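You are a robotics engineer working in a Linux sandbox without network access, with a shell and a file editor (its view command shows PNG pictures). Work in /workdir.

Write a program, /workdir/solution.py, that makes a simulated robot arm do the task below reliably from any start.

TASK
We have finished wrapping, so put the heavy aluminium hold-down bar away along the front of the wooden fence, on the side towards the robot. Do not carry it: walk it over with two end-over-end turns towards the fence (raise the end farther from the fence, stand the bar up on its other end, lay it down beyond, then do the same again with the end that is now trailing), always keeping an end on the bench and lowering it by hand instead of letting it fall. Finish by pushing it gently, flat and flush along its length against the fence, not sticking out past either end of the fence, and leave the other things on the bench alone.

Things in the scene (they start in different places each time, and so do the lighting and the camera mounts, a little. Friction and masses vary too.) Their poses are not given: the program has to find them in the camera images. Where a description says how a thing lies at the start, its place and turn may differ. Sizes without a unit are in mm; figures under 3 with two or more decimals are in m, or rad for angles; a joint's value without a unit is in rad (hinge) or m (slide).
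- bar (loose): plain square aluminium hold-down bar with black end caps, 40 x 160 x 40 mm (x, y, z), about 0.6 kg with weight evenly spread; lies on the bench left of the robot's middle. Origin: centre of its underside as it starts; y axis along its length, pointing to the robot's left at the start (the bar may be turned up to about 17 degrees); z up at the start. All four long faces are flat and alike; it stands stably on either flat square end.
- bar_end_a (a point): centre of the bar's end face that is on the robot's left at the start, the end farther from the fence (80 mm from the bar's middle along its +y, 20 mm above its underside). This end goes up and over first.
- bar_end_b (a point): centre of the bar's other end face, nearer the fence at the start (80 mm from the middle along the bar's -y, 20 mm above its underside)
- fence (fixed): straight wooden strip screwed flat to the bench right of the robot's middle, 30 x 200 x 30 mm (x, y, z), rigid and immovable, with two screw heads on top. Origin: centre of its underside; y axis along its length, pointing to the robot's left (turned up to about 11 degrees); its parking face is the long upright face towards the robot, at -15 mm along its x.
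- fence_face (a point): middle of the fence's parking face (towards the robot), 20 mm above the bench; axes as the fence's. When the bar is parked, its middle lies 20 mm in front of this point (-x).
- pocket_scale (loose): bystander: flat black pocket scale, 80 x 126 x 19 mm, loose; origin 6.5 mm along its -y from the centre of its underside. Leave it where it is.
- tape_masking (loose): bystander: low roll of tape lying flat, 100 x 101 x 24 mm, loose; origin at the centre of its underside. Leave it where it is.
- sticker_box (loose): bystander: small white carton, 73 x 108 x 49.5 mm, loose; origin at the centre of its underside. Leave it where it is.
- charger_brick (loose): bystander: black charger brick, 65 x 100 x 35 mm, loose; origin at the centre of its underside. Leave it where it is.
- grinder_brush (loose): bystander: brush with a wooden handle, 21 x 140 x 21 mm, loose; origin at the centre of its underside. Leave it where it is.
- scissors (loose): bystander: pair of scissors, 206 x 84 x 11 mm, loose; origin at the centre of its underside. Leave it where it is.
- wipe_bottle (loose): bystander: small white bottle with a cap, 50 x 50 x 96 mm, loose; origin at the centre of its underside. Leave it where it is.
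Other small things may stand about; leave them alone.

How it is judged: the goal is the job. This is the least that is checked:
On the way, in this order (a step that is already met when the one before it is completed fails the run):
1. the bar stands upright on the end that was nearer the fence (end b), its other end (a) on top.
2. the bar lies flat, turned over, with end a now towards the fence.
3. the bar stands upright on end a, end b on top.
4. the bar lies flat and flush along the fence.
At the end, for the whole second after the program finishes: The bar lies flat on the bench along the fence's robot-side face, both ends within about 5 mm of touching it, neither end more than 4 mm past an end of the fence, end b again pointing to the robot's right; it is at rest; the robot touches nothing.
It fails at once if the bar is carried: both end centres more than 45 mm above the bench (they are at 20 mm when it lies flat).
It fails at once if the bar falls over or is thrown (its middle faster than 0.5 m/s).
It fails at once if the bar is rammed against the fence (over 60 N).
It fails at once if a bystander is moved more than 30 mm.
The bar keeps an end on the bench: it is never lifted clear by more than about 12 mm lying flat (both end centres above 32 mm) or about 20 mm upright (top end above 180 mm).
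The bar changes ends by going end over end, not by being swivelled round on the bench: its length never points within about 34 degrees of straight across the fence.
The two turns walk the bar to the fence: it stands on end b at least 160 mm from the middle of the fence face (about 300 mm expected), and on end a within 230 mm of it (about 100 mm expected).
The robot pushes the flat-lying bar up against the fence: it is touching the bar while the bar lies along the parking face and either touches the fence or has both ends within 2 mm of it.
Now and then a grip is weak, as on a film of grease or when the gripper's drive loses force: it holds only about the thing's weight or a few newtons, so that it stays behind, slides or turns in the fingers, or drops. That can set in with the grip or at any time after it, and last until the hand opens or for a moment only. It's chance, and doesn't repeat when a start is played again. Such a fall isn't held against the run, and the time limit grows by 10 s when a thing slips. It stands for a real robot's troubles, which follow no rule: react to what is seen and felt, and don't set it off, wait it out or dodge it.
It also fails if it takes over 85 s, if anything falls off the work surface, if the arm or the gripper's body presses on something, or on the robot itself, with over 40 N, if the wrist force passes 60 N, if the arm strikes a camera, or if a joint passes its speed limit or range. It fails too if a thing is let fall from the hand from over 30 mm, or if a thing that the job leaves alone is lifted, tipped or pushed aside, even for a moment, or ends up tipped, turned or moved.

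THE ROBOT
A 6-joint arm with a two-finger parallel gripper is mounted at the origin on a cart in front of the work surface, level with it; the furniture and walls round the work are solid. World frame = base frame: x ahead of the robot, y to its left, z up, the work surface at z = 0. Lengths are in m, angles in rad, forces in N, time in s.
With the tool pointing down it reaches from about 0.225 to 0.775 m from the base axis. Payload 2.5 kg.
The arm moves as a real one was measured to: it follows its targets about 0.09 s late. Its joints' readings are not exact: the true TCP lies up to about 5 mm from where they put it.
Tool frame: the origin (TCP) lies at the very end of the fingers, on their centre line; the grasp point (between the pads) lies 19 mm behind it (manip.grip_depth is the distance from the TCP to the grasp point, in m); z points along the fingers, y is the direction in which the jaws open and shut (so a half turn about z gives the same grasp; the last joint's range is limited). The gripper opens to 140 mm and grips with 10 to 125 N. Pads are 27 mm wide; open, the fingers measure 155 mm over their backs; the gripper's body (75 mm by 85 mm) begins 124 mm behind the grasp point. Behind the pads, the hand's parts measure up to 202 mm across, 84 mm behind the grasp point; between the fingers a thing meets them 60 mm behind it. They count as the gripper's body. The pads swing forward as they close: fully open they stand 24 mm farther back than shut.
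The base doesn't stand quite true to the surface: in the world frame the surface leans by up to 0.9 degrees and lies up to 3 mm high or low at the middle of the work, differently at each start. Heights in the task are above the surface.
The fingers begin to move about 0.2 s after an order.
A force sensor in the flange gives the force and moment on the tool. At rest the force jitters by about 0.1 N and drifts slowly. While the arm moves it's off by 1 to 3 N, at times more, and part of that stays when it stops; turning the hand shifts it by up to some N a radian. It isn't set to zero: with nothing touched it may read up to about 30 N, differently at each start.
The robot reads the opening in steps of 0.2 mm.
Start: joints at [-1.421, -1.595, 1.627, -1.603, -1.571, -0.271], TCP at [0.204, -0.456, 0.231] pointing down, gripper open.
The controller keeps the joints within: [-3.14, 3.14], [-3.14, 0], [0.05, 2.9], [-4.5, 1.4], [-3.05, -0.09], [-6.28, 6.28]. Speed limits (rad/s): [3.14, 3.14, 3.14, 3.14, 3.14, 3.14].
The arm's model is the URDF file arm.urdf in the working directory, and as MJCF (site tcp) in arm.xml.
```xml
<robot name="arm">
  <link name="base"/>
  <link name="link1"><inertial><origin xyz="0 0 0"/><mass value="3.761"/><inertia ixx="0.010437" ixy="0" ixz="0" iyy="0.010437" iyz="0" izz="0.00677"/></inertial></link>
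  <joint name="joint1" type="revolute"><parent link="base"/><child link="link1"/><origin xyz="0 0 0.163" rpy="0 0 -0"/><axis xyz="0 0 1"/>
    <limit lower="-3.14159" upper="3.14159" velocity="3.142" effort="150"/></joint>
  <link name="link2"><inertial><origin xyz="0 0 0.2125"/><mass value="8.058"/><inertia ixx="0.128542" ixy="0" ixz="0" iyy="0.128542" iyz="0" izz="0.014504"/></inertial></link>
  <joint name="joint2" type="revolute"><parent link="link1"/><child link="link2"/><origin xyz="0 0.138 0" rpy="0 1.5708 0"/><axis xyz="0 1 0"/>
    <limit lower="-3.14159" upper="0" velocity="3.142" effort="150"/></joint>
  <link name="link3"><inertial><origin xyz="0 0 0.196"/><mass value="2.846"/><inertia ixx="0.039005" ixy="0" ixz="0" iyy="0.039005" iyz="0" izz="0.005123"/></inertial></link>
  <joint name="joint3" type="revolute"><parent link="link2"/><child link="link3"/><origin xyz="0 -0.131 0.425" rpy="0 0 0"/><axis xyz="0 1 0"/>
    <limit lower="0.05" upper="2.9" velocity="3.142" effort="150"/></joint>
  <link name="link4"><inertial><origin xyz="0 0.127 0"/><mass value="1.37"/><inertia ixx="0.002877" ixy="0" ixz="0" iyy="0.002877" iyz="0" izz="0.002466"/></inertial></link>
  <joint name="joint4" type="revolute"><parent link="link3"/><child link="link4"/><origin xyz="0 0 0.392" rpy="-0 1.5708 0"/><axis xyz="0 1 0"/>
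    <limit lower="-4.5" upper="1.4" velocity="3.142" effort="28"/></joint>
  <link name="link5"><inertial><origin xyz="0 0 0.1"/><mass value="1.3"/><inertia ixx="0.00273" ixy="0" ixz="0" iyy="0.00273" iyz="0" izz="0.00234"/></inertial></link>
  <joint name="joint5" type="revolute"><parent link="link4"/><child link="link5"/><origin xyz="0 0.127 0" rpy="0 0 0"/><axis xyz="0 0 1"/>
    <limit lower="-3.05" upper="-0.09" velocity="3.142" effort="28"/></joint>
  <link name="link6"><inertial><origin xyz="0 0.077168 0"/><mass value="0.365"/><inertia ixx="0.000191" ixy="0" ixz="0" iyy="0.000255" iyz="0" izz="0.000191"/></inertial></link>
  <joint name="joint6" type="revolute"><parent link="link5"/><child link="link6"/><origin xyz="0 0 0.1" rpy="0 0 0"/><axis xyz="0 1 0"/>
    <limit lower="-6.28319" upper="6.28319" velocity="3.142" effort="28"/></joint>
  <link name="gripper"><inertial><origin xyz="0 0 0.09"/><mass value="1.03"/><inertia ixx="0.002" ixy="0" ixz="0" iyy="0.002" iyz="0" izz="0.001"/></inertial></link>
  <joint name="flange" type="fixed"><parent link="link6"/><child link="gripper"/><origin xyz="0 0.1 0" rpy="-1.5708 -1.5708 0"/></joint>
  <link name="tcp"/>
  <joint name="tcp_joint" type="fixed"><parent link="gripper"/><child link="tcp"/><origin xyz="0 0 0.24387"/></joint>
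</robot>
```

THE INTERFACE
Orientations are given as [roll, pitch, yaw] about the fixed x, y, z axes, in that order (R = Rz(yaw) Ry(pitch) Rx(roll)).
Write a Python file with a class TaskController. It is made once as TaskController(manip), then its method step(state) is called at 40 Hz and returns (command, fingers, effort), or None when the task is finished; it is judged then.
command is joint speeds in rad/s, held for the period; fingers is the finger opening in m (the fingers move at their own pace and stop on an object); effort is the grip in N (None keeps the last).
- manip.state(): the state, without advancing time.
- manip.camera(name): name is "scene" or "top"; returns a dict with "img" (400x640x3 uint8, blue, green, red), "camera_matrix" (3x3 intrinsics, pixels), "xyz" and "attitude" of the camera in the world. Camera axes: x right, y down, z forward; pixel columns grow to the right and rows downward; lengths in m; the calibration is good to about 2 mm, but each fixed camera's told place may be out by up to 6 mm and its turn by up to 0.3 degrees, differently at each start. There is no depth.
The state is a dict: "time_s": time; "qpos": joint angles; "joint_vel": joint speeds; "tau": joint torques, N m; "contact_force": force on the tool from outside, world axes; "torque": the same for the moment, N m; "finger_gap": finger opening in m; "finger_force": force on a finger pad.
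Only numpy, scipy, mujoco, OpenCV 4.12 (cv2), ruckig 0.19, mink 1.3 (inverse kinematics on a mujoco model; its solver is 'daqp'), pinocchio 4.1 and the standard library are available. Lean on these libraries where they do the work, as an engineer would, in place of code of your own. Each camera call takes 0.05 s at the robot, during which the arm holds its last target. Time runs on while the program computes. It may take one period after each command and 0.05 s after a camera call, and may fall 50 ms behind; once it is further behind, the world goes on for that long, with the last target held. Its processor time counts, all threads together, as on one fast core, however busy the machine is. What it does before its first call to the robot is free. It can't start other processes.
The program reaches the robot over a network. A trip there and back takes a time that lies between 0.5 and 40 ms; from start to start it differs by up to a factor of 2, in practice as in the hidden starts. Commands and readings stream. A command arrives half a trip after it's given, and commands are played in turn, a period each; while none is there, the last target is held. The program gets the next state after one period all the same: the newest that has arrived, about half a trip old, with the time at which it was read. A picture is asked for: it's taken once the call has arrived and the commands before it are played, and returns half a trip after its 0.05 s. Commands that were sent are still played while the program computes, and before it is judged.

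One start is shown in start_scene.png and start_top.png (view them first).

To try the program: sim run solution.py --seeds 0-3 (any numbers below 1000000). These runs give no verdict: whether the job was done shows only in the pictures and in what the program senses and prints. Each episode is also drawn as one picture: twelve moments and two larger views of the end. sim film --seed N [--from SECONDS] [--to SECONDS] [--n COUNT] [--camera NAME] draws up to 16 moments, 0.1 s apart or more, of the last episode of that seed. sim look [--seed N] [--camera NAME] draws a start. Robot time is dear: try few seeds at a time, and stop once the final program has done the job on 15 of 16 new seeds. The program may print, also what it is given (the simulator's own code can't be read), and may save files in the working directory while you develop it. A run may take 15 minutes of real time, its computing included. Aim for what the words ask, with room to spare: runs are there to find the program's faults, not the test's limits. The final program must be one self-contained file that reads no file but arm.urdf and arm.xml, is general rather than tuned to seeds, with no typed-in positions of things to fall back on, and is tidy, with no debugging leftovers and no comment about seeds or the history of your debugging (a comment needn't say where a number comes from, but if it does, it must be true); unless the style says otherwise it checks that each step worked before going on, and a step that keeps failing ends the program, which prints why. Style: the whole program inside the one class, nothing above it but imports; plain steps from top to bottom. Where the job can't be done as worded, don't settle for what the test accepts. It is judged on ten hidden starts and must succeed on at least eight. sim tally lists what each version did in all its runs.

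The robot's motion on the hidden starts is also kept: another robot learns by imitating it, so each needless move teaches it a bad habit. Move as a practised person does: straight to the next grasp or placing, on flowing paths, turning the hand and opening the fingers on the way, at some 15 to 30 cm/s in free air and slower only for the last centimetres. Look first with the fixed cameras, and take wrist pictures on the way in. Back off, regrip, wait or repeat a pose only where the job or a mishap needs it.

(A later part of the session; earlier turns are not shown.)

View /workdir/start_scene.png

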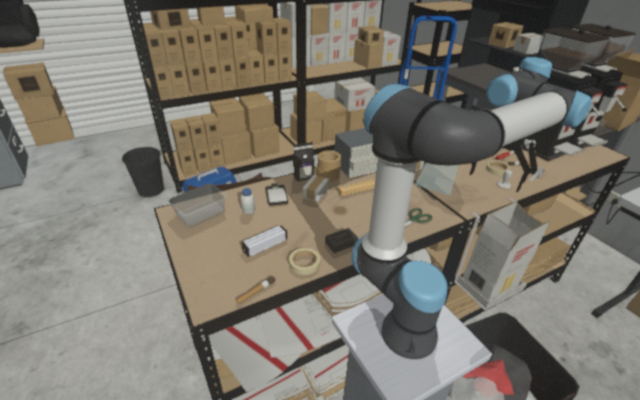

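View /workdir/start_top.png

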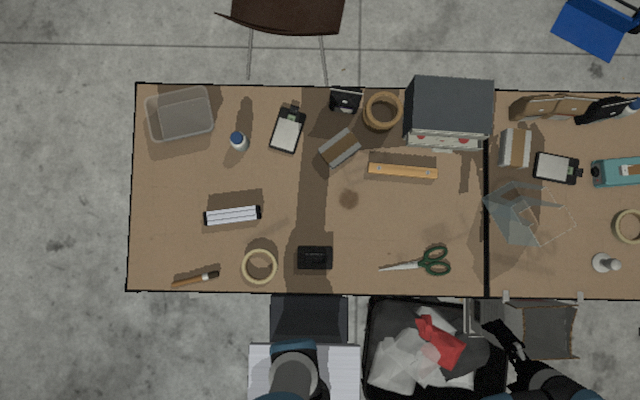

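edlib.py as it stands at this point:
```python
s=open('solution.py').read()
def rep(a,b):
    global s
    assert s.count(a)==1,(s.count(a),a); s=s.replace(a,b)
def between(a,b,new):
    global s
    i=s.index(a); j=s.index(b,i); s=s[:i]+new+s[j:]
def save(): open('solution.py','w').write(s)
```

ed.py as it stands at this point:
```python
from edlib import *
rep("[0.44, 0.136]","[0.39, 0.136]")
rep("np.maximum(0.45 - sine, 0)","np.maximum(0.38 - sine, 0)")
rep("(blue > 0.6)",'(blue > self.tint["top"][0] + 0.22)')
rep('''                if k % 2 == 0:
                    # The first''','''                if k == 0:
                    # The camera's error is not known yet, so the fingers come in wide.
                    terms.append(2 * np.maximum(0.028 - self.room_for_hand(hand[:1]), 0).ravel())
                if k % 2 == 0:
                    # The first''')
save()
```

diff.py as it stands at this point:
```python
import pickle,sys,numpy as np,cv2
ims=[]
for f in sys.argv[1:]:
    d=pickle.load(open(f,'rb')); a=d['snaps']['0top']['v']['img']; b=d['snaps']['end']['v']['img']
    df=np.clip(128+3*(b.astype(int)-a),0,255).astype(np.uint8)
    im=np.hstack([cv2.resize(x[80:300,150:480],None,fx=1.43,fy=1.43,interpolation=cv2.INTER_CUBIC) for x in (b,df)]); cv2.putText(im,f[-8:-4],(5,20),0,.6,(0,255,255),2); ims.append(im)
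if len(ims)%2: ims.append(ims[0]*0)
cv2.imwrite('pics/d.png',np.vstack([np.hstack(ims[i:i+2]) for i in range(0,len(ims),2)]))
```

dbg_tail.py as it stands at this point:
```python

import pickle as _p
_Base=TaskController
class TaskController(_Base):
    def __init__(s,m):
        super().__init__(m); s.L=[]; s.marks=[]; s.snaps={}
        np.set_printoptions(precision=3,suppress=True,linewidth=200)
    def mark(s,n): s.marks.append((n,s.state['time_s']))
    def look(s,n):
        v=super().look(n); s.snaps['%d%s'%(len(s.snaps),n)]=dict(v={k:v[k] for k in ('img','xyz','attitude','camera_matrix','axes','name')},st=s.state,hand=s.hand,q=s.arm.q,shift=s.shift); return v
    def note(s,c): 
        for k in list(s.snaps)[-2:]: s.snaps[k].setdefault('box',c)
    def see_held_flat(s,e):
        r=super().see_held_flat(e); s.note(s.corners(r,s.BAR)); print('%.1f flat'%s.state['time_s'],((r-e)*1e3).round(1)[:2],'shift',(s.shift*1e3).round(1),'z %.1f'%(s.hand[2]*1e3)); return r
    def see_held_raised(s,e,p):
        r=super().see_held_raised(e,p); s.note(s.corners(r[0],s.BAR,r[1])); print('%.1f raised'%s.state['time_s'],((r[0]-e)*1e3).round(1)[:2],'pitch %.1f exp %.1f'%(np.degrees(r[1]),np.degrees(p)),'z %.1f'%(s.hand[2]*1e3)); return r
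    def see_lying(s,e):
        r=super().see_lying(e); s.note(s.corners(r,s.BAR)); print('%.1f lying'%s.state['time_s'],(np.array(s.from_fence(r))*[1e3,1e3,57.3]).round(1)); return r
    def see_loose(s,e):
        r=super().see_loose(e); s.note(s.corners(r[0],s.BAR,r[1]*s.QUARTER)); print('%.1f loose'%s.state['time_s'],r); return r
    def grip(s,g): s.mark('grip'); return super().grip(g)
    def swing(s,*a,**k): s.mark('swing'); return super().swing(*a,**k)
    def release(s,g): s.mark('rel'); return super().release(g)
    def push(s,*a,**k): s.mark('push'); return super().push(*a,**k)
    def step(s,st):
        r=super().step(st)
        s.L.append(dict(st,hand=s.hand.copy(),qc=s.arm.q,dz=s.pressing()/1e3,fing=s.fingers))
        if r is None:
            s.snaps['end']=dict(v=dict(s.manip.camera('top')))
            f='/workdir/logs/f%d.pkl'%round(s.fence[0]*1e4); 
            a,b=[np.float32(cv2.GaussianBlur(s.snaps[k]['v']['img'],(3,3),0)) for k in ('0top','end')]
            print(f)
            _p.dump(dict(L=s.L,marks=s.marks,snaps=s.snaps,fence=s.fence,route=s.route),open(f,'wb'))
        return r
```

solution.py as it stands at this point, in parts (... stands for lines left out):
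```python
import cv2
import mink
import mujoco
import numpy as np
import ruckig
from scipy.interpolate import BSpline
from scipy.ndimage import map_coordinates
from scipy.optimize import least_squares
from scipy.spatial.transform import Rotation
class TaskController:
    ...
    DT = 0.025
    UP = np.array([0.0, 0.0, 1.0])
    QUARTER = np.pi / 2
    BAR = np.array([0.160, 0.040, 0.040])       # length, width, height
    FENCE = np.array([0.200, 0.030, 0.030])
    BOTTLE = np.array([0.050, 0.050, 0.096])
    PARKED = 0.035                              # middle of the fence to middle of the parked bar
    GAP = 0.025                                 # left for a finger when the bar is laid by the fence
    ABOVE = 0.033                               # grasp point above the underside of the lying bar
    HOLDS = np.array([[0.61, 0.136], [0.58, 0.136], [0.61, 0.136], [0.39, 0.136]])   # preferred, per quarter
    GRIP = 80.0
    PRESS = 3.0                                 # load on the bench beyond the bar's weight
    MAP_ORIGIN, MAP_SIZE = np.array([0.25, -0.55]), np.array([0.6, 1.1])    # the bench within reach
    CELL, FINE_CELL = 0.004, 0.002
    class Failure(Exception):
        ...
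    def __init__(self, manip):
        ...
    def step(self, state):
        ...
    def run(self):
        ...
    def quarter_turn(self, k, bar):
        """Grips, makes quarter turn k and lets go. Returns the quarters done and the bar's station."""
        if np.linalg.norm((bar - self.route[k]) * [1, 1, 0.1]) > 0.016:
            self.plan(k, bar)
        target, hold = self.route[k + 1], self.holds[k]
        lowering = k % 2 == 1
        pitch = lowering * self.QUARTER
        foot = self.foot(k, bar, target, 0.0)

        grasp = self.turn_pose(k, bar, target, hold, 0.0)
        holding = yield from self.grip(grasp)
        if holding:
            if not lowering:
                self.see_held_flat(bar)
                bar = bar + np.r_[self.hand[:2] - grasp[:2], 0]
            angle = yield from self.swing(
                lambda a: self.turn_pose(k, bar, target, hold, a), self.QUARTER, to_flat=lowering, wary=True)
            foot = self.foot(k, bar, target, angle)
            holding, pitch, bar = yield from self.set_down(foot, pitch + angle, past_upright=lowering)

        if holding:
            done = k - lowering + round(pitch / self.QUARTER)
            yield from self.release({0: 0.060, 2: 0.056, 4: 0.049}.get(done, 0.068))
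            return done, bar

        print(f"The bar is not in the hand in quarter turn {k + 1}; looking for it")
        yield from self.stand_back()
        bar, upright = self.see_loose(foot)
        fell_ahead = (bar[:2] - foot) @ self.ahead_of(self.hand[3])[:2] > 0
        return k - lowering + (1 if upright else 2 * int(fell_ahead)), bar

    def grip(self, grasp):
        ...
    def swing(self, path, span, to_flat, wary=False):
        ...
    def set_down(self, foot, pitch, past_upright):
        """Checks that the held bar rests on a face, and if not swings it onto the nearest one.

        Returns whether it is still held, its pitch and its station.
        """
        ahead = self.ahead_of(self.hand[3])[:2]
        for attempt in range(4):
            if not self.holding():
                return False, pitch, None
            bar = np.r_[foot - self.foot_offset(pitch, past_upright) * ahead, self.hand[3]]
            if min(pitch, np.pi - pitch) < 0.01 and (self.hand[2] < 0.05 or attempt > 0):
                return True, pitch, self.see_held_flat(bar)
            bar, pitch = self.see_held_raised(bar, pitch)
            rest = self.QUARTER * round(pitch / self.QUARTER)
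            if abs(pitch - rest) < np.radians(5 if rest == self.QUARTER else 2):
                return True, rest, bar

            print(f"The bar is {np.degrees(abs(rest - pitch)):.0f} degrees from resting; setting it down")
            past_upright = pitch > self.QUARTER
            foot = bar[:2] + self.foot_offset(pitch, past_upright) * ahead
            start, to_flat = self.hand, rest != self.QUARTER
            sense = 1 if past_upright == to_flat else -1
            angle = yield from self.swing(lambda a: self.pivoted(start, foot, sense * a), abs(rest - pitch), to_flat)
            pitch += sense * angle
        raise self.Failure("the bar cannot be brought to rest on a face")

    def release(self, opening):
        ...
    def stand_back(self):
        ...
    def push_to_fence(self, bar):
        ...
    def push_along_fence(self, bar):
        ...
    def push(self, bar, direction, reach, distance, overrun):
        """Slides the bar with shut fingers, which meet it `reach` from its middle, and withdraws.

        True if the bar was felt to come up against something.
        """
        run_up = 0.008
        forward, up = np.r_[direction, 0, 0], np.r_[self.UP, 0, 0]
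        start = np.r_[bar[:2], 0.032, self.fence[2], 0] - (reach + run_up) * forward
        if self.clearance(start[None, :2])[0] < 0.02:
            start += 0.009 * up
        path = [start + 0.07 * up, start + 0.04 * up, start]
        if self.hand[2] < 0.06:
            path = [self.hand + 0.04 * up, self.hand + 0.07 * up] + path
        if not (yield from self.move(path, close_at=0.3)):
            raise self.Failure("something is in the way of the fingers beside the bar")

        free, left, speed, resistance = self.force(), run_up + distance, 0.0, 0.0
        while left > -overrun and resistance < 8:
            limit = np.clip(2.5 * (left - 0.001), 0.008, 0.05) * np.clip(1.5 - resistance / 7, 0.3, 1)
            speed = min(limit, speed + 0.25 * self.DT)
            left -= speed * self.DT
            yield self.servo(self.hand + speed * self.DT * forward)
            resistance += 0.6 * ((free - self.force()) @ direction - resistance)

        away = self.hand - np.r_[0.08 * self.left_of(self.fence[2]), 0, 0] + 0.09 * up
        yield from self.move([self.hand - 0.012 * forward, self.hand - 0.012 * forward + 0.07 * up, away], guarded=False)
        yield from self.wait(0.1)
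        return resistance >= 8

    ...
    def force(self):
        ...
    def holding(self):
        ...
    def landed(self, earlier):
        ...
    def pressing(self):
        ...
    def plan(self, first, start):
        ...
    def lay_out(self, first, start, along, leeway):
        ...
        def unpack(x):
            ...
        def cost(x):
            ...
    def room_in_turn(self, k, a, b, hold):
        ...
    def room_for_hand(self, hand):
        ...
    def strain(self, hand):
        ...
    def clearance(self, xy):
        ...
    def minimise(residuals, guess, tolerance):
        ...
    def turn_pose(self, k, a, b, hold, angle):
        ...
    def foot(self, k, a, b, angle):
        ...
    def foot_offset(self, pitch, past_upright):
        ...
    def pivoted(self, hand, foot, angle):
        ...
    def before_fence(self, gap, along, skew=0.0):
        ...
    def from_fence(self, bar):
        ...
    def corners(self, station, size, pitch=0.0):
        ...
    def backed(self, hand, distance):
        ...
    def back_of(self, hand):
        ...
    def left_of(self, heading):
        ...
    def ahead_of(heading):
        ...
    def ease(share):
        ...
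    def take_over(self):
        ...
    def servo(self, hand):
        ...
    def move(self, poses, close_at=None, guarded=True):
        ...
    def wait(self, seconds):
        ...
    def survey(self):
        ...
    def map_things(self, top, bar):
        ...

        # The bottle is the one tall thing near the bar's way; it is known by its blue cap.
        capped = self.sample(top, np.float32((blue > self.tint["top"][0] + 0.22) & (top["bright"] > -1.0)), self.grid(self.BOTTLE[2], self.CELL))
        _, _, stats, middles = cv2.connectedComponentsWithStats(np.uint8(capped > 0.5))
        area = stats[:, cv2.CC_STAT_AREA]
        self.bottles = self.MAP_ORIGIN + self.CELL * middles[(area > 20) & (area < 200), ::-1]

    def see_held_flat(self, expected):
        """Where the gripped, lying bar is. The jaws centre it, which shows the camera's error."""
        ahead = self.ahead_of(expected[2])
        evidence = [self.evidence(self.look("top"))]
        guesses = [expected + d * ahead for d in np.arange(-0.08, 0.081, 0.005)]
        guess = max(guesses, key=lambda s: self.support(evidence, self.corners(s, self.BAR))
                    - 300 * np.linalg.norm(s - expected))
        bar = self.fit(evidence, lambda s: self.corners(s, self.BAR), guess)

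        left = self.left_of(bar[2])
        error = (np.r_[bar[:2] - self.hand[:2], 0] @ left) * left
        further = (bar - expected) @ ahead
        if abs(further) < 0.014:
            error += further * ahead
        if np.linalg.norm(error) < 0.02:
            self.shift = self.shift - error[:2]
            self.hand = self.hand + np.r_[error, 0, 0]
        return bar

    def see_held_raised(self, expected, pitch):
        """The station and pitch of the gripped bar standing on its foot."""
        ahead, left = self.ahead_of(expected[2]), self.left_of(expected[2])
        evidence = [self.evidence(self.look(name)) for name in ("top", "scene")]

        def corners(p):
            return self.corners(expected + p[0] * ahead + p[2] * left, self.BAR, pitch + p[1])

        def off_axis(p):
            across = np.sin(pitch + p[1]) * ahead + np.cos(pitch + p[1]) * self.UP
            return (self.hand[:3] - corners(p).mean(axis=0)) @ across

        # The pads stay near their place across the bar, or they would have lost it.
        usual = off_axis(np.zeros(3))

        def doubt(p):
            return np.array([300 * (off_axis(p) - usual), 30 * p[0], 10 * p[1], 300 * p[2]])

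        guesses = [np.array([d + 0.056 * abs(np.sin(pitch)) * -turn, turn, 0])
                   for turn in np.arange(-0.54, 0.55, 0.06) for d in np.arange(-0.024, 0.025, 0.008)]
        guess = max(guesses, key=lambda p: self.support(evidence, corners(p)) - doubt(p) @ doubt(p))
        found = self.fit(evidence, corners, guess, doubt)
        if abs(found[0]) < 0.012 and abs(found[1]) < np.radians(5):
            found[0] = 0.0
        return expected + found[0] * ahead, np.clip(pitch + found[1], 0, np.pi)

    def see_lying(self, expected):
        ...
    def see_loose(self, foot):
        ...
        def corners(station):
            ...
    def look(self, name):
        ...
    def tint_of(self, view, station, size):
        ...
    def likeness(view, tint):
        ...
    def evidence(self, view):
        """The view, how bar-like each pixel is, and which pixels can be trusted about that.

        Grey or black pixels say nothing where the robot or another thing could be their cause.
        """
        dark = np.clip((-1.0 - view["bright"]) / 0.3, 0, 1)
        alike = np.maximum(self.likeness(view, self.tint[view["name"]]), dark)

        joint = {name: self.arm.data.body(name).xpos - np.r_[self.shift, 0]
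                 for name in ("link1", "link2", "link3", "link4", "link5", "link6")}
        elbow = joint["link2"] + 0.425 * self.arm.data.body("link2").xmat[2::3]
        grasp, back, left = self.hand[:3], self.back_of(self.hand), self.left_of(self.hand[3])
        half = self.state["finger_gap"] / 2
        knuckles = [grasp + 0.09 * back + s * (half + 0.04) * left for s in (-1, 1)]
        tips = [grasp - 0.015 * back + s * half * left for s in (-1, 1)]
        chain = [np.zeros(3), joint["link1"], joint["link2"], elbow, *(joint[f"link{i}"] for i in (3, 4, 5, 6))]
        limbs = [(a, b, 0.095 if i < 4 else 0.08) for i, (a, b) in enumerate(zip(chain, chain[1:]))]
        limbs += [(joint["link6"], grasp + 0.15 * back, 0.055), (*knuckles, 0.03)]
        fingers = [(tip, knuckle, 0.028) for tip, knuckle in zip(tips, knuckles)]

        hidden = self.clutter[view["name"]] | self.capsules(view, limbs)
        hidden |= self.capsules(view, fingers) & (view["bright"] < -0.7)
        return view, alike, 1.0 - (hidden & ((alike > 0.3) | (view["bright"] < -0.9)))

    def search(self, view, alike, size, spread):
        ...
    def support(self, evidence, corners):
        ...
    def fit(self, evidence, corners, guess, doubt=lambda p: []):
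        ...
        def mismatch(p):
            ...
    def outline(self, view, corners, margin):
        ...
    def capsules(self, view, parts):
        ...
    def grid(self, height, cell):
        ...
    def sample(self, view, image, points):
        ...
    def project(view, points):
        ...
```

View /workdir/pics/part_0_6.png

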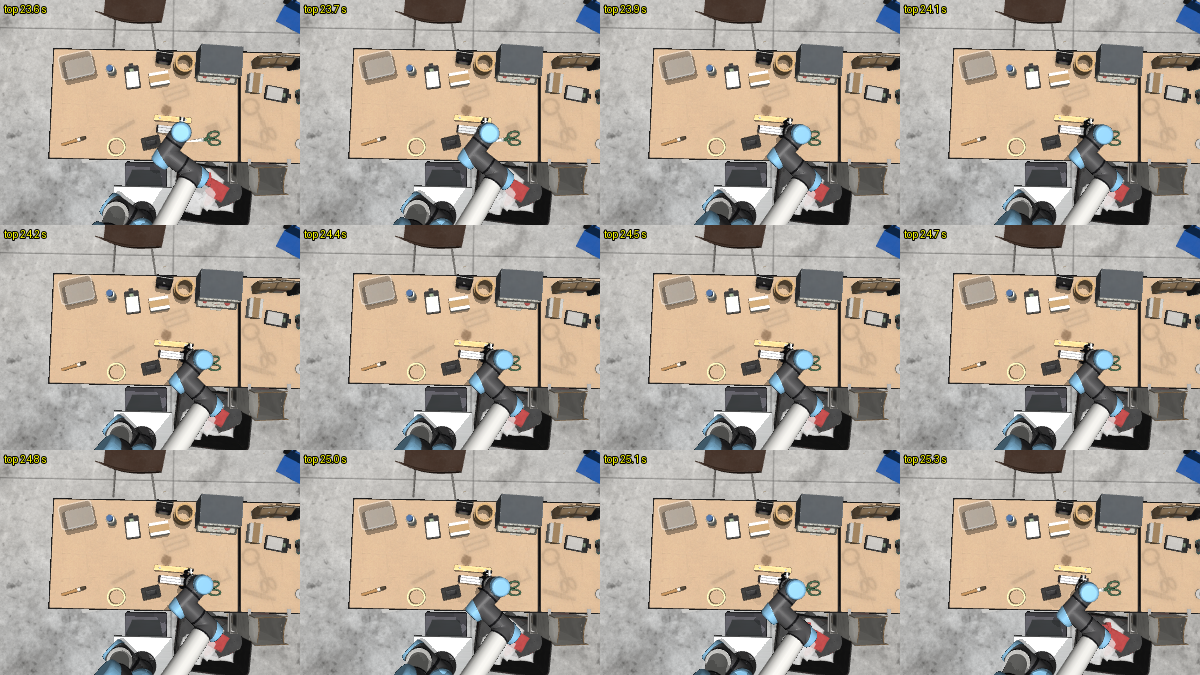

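```bash
cd /workdir; cat > replay.py <<'E'
import pickle,sys,numpy as np,cv2
from solution import TaskController as T
np.set_printoptions(precision=3,suppress=True,linewidth=200)
class M:
    grip_depth=.0188
    def camera(s,n): return s.v[n]
def load(f):
    d=pickle.load(open(f,'rb')); m=M(); c=T(m); S=d['snaps']
    def at(*names):
        m.v={}
        for n in names:
            s=S[n]; v=dict(s['v']); m.v[v['name']]=v
            if v['name']=='scene' and n!='1scene': v['xyz']=v['xyz']-np.r_[c.scene_shift,0]
        c.state=s['st']; c.hand=s['hand']; c.arm.update(s['q']); c.shift=s['shift']
    at('0top','1scene'); c.survey(); return c,at,d
if __name__=='__main__':
    c,at,d=load('logs/f6754.pkl'); out=[]
    for names in (('9top','10scene'),('5top','6scene'),('13top','14scene')):
        at(*names); row=[]
        for n in ('top','scene'):
            v,a,k=c.evidence(c.look(n)); x,y=np.int32(c.project(v,c.hand[:3]*[1,1,.6])); w=np.s_[y-45:y+45,x-50:x+50]
            e=cv2.cvtColor(np.uint8(a*255),cv2.COLOR_GRAY2BGR); e[k==0]=(0,0,160)
            row+=[cv2.resize(i[w],None,fx=4.5,fy=4.5,interpolation=cv2.INTER_NEAREST) for i in (v['img'],e)]
        out.append(np.hstack(row))
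    cv2.imwrite('pics/z.png',np.vstack(out))
E
python replay.py
```

View /workdir/pics/z.png

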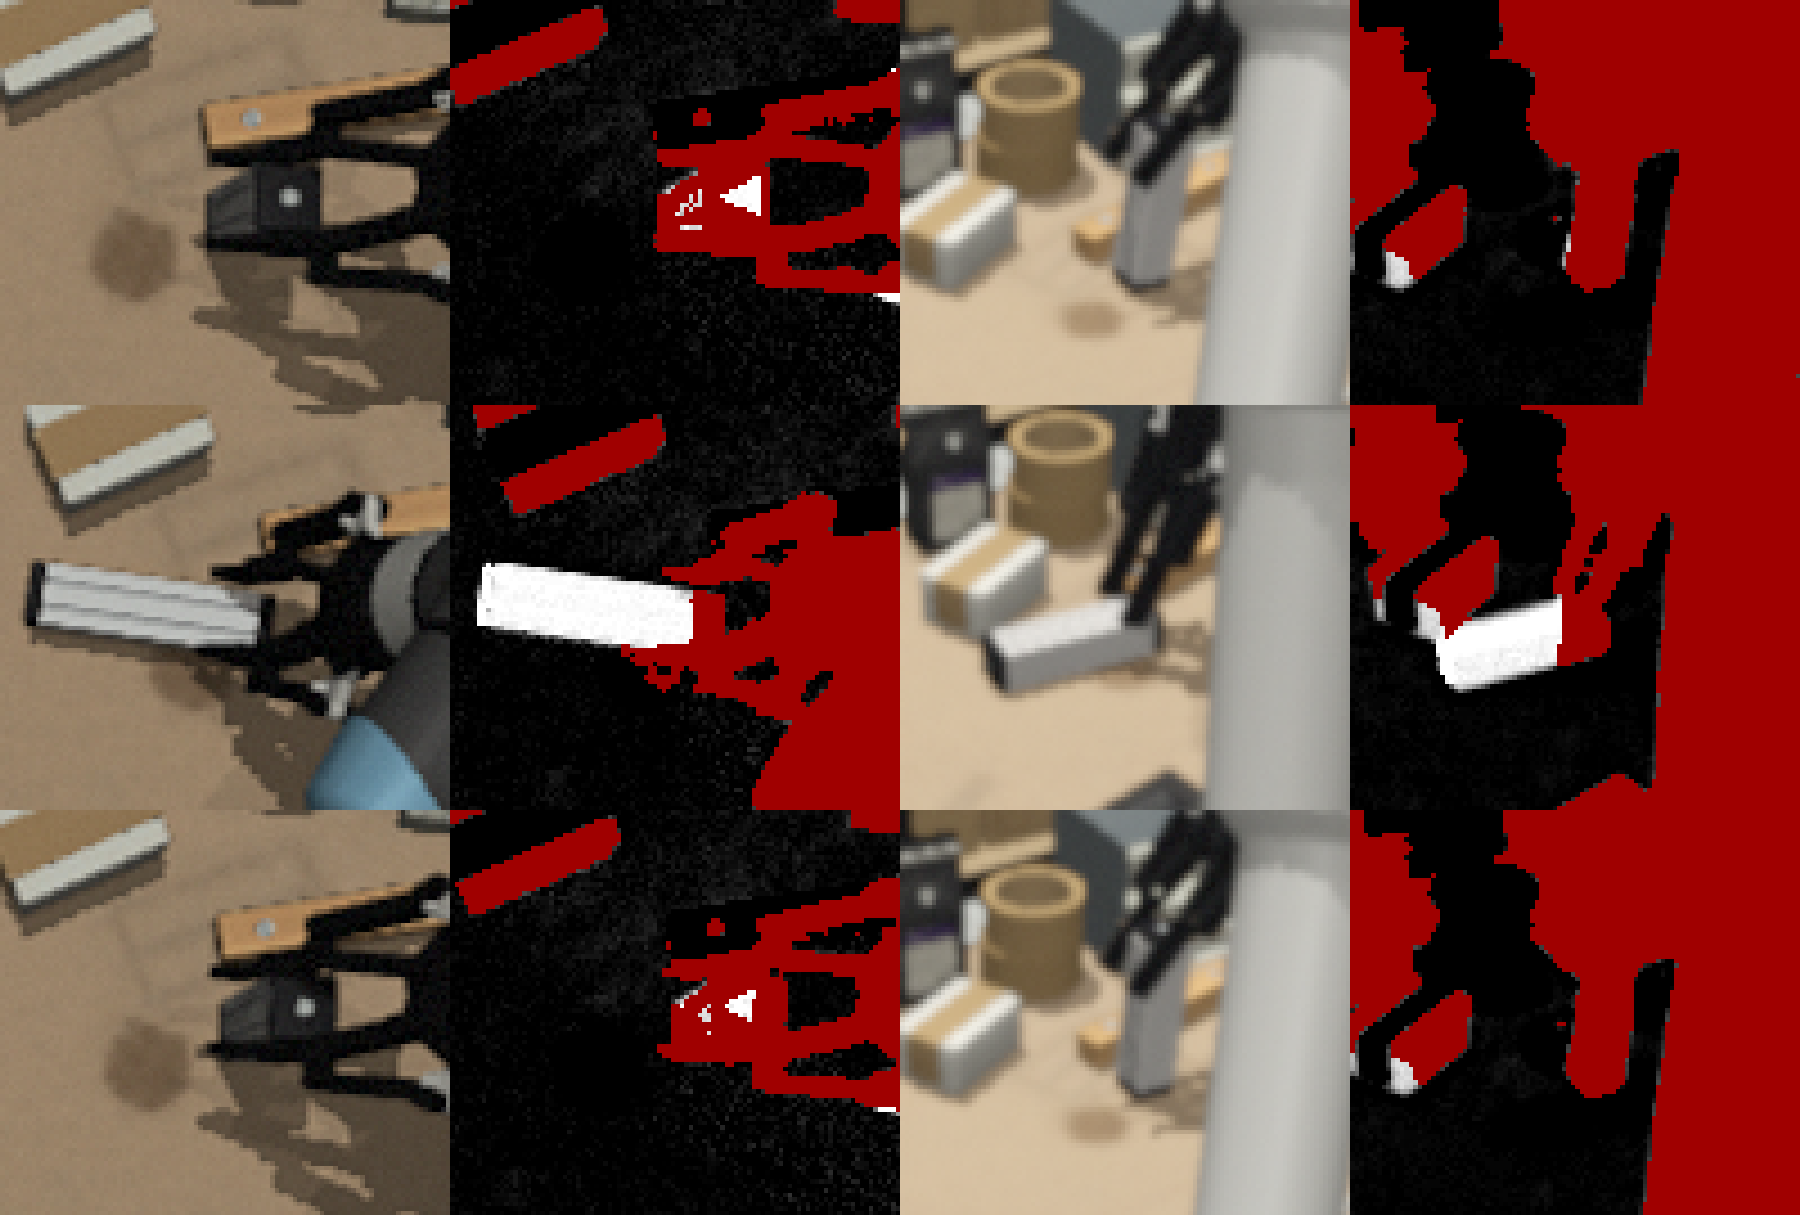

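```bash
cd /workdir; cat > ed.py <<'E'
from edlib import *
rep('''        if self.hand[2] < 0.06:
            path = [self.hand + 0.04 * up, self.hand + 0.07 * up] + path''','''        if self.hand[2] < 0.1:
            path = [self.hand + max(z - self.hand[2], 0) * up for z in (0.075, 0.105)] + path''')
rep('''        for attempt in range(4):''','''        for attempt in range(5):''')
rep('''            if min(pitch, np.pi - pitch) < 0.01 and (self.hand[2] < 0.05 or attempt > 0):
                return True, pitch, self.see_held_flat(bar)
''','''            laid = min(pitch, np.pi - pitch) < 0.01
            if laid and self.hand[2] < 0.05:
                return True, pitch, self.see_held_flat(bar, as_planned=attempt == 0)
''')
rep("np.radians(5 if rest == self.QUARTER else 2)","np.radians(5 if laid or rest == self.QUARTER else 2)")
rep("self.see_held_flat(bar)\n","self.see_held_flat(bar, as_planned=False)\n")
rep('''    def see_held_flat(self, expected):
        """Where the gripped, lying bar is. The jaws centre it, which shows the camera's error."""''','''    def see_held_flat(self, expected, as_planned):
        """Where the gripped, lying bar is.

        The jaws centre it, which shows the camera's error sideways. After a turn that went
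        as planned, a small error lengthways is put down to the camera too.
        """''')
rep("if abs(further) < 0.014:","if as_planned and abs(further) < 0.014:")
rep("[300 * (off_axis(p) - usual), 30 * p[0], 10 * p[1], 300 * p[2]]","[120 * (off_axis(p) - usual), 30 * p[0], 8 * p[1], 200 * p[2]]")
rep("d + 0.056 * abs(np.sin(pitch)) * -turn","d - 0.056 * np.sin(pitch) * turn")
rep("np.arange(-0.024, 0.025, 0.008)]","np.arange(-0.032, 0.033, 0.008)]")
rep("""        limbs = [(a, b, 0.095 if i < 4 else 0.08) for i, (a, b) in enumerate(zip(chain, chain[1:]))]
""","""        radii = (0.09, 0.095, 0.062, 0.09, 0.06, 0.07, 0.07)
        limbs = [*zip(chain, chain[1:], radii), *((chain[i], chain[i], 0.085) for i in (5, 6, 7))]
""")
save()
E
python ed.py; sed -i 's/def see_held_flat(s,e)/def see_held_flat(s,e,as_planned)/; s/super().see_held_flat(e)/super().see_held_flat(e,as_planned)/' dbg_tail.py
cat > rtest.py <<'E'
from replay import *
import time
ims=[]
for f in sys.argv[1:]:
    c,at,d=load(f); S=d['snaps']; N=list(S)
    for a,b in zip(N[2:],N[3:]):
        if not b.endswith('scene') or S[a]['hand'][2]<.125 or S[a]['hand'][4]<.5: continue
        at(a,b); h=S[a]['hand']; box=S[a]['box']; ah=c.ahead_of(h[3]); e=np.r_[box.mean(0)[:2],h[3]]
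        r0=c.see_held_raised(e,np.pi/2); res=[]; t=time.time()
        for dp in (-.35,-.17,.17,.35):
            for arm in (-.056,.0,.06):
                r=c.see_held_raised(r0[0]+arm*dp*ah,np.pi/2+dp); res.append(round(np.degrees(r[1])))
        print(f,a,'%.1f'%np.degrees(r0[1]),res,'%.2f'%((time.time()-t)/12))
        row=[]
        for n in ('top','scene'):
            v,al,k=c.evidence(c.look(n)); x,y=np.int32(c.project(v,c.hand[:3]*[1,1,.6])); w=np.s_[y-60:y+60,x-60:x+100]
            ev=cv2.cvtColor(np.uint8(al*255),cv2.COLOR_GRAY2BGR); ev[k==0]=(0,0,160)
            row+=[cv2.resize(i[w],None,fx=1.45,fy=1.45) for i in (v['img'],ev)]
        ims.append(np.hstack(row))
if len(ims)%2: ims.append(ims[0]*0)
cv2.imwrite('pics/z.png',np.vstack([np.hstack(ims[i:i+2]) for i in range(0,len(ims),2)]))
E
cat solution.py dbg_tail.py > dbg.py; sim run dbg.py --seeds 22,23,35,4 | grep -v drawn;  python rtest.py logs/*; python diff.py logs/*
```

View /workdir/pics/z.png

View /workdir/pics/d.png

```text
seed 22: ran (29.03 s, 0.65 s of it while the program computed)
  peaks (forces smoothed over 0.04 s; joint_speed as a share of its limit): {'wrist_N': 11.44, 'joint_speed': 0.54}
  printed:
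    4.8 flat [-0.5  1.1] shift [0. 0.] z 33.0
    6.9 raised [0. 0.] pitch 91.7 exp 90.0 z 135.8
    12.9 flat [-2.8 -2.6] shift [3.  2.5] z 29.6
    14.9 flat [0.5 0.4] shift [1.9 2.7] z 33.0
    17.1 raised [0. 0.] pitch 87.1 exp 90.0 z 133.3
    22.7 flat [-2.8 -0.2] shift [4.8 2.9] z 34.8
    27.5 lying [-1.5  0.2  0. ]
    Parked: widest gap 0.2 mm, -1.5 mm off the fence's middle
    /workdir/logs/f6636.pkl
seed 23: ran (28.72 s, 0.34 s of it while the program computed)
  peaks (forces smoothed over 0.04 s; joint_speed as a share of its limit): {'wrist_N': 17.77, 'joint_speed': 0.55}
  printed:
    4.5 flat [ 2.3 -0.8] shift [-3.6  0.9] z 33.0
    6.6 raised [0. 0.] pitch 90.4 exp 90.0 z 132.7
    11.9 flat [-5.  -3.8] shift [1.5 4.7] z 37.0
    14.0 flat [ 0.7 -1. ] shift [0.3 4.6] z 33.0
    The grip slips or the bar jams 2 degrees into a swing
    14.4 raised [0. 0.] pitch 0.0 exp 2.6 z 38.2
    15.3 flat [-0.7 -0.3] shift [0.2 4.5] z 33.0
    17.5 raised [0. 0.] pitch 86.4 exp 90.0 z 138.8
    22.6 flat [-2.4 -2.8] shift [3.1 7.3] z 40.2
    27.2 lying [3.8 0.4 0. ]
    Parked: widest gap 0.4 mm, 3.8 mm off the fence's middle
    /workdir/logs/f5730.pkl
seed 35: ran (30.29 s, 1.71 s of it while the program computed)
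  peaks (forces smoothed over 0.04 s; joint_speed as a share of its limit): {'wrist_N': 17.42, 'joint_speed': 0.55}
  printed:
    5.6 flat [-1.6  0.7] shift [1.5 0.4] z 33.0
    The grip slips or the bar jams 2 degrees into a swing
    6.0 raised [0. 0.] pitch 0.0 exp 1.9 z 37.0
    6.9 flat [-1.9  1.1] shift [2.3 0.6] z 33.0
    9.1 raised [0. 0.] pitch 91.4 exp 90.0 z 137.7
    14.4 flat [-2.2 -1.8] shift [4.6 2.4] z 37.3
    16.4 flat [0.8 2.6] shift [4.  2.5] z 33.0
    18.6 raised [0. 0.] pitch 89.0 exp 90.0 z 136.9
    24.3 flat [-0.6  1.4] shift [5.  1.1] z 33.7
    28.8 lying [-3.4  0.9 -0. ]
    Parked: widest gap 0.9 mm, -3.4 mm off the fence's middle
    /workdir/logs/f4935.pkl
seed 4: ran (27.42 s, 0.38 s of it while the program computed)
  peaks (forces smoothed over 0.04 s; joint_speed as a share of its limit): {'wrist_N': 40.21, 'joint_speed': 0.53}
  printed:
    4.5 flat [-2.7  0.9] shift [ 3.2 -0.8] z 33.0
    6.7 raised [0. 0.] pitch 90.5 exp 90.0 z 137.4
    11.7 flat [-4.1 -3.7] shift [8.2 2.5] z 39.9
    13.7 flat [0.8 1.1] shift [7. 3.] z 33.0
    16.3 raised [0. 0.] pitch 87.2 exp 90.0 z 144.5
    21.4 flat [-1.4  0.9] shift [8.5 2.1] z 49.8
    26.0 lying [0.4 0.3 0. ]
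    Parked: widest gap 0.4 mm, 0.4 mm off the fence's middle
    /workdir/logs/f5441.pkl
4 run
logs/f4935.pkl 6top 91.4 [91, 91, 91, 91, 91, 91, 92, 92, 92, 92, 92, 92] 0.11
logs/f4935.pkl 10top 89.0 [89, 87, 87, 89, 89, 89, 89, 89, 89, 89, 89, 89] 0.09
logs/f5441.pkl 3top 90.5 [90, 90, 90, 90, 90, 90, 91, 91, 91, 91, 91, 91] 0.10
logs/f5441.pkl 7top 87.2 [87, 87, 86, 87, 87, 87, 87, 87, 88, 88, 88, 88] 0.09
logs/f5730.pkl 3top 90.4 [90, 90, 90, 90, 90, 90, 90, 90, 91, 91, 91, 91] 0.08
logs/f5730.pkl 10top 86.4 [86, 86, 86, 86, 86, 86, 86, 89, 89, 87, 89, 89] 0.08
logs/f6636.pkl 3top 91.7 [91, 91, 91, 91, 91, 91, 92, 92, 93, 92, 94, 94] 0.09
logs/f6636.pkl 7top 87.1 [87, 86, 86, 87, 87, 87, 87, 87, 87, 87, 88, 88] 0.08
logs/f6754.pkl 3top 90.2 [90, 90, 90, 90, 90, 90, 90, 90, 90, 90, 90, 90] 0.08
logs/f6754.pkl 9top 91.0 [91, 90, 89, 91, 91, 91, 91, 91, 92, 92, 92, 92] 0.10
logs/f6754.pkl 11top 108.7 [108, 108, 104, 109, 108, 108, 109, 109, 109, 109, 109, 110] 0.09
logs/f6754.pkl 13top 89.7 [89, 88, 87, 89, 89, 88, 90, 92, 93, 93, 93, 93] 0.09
```

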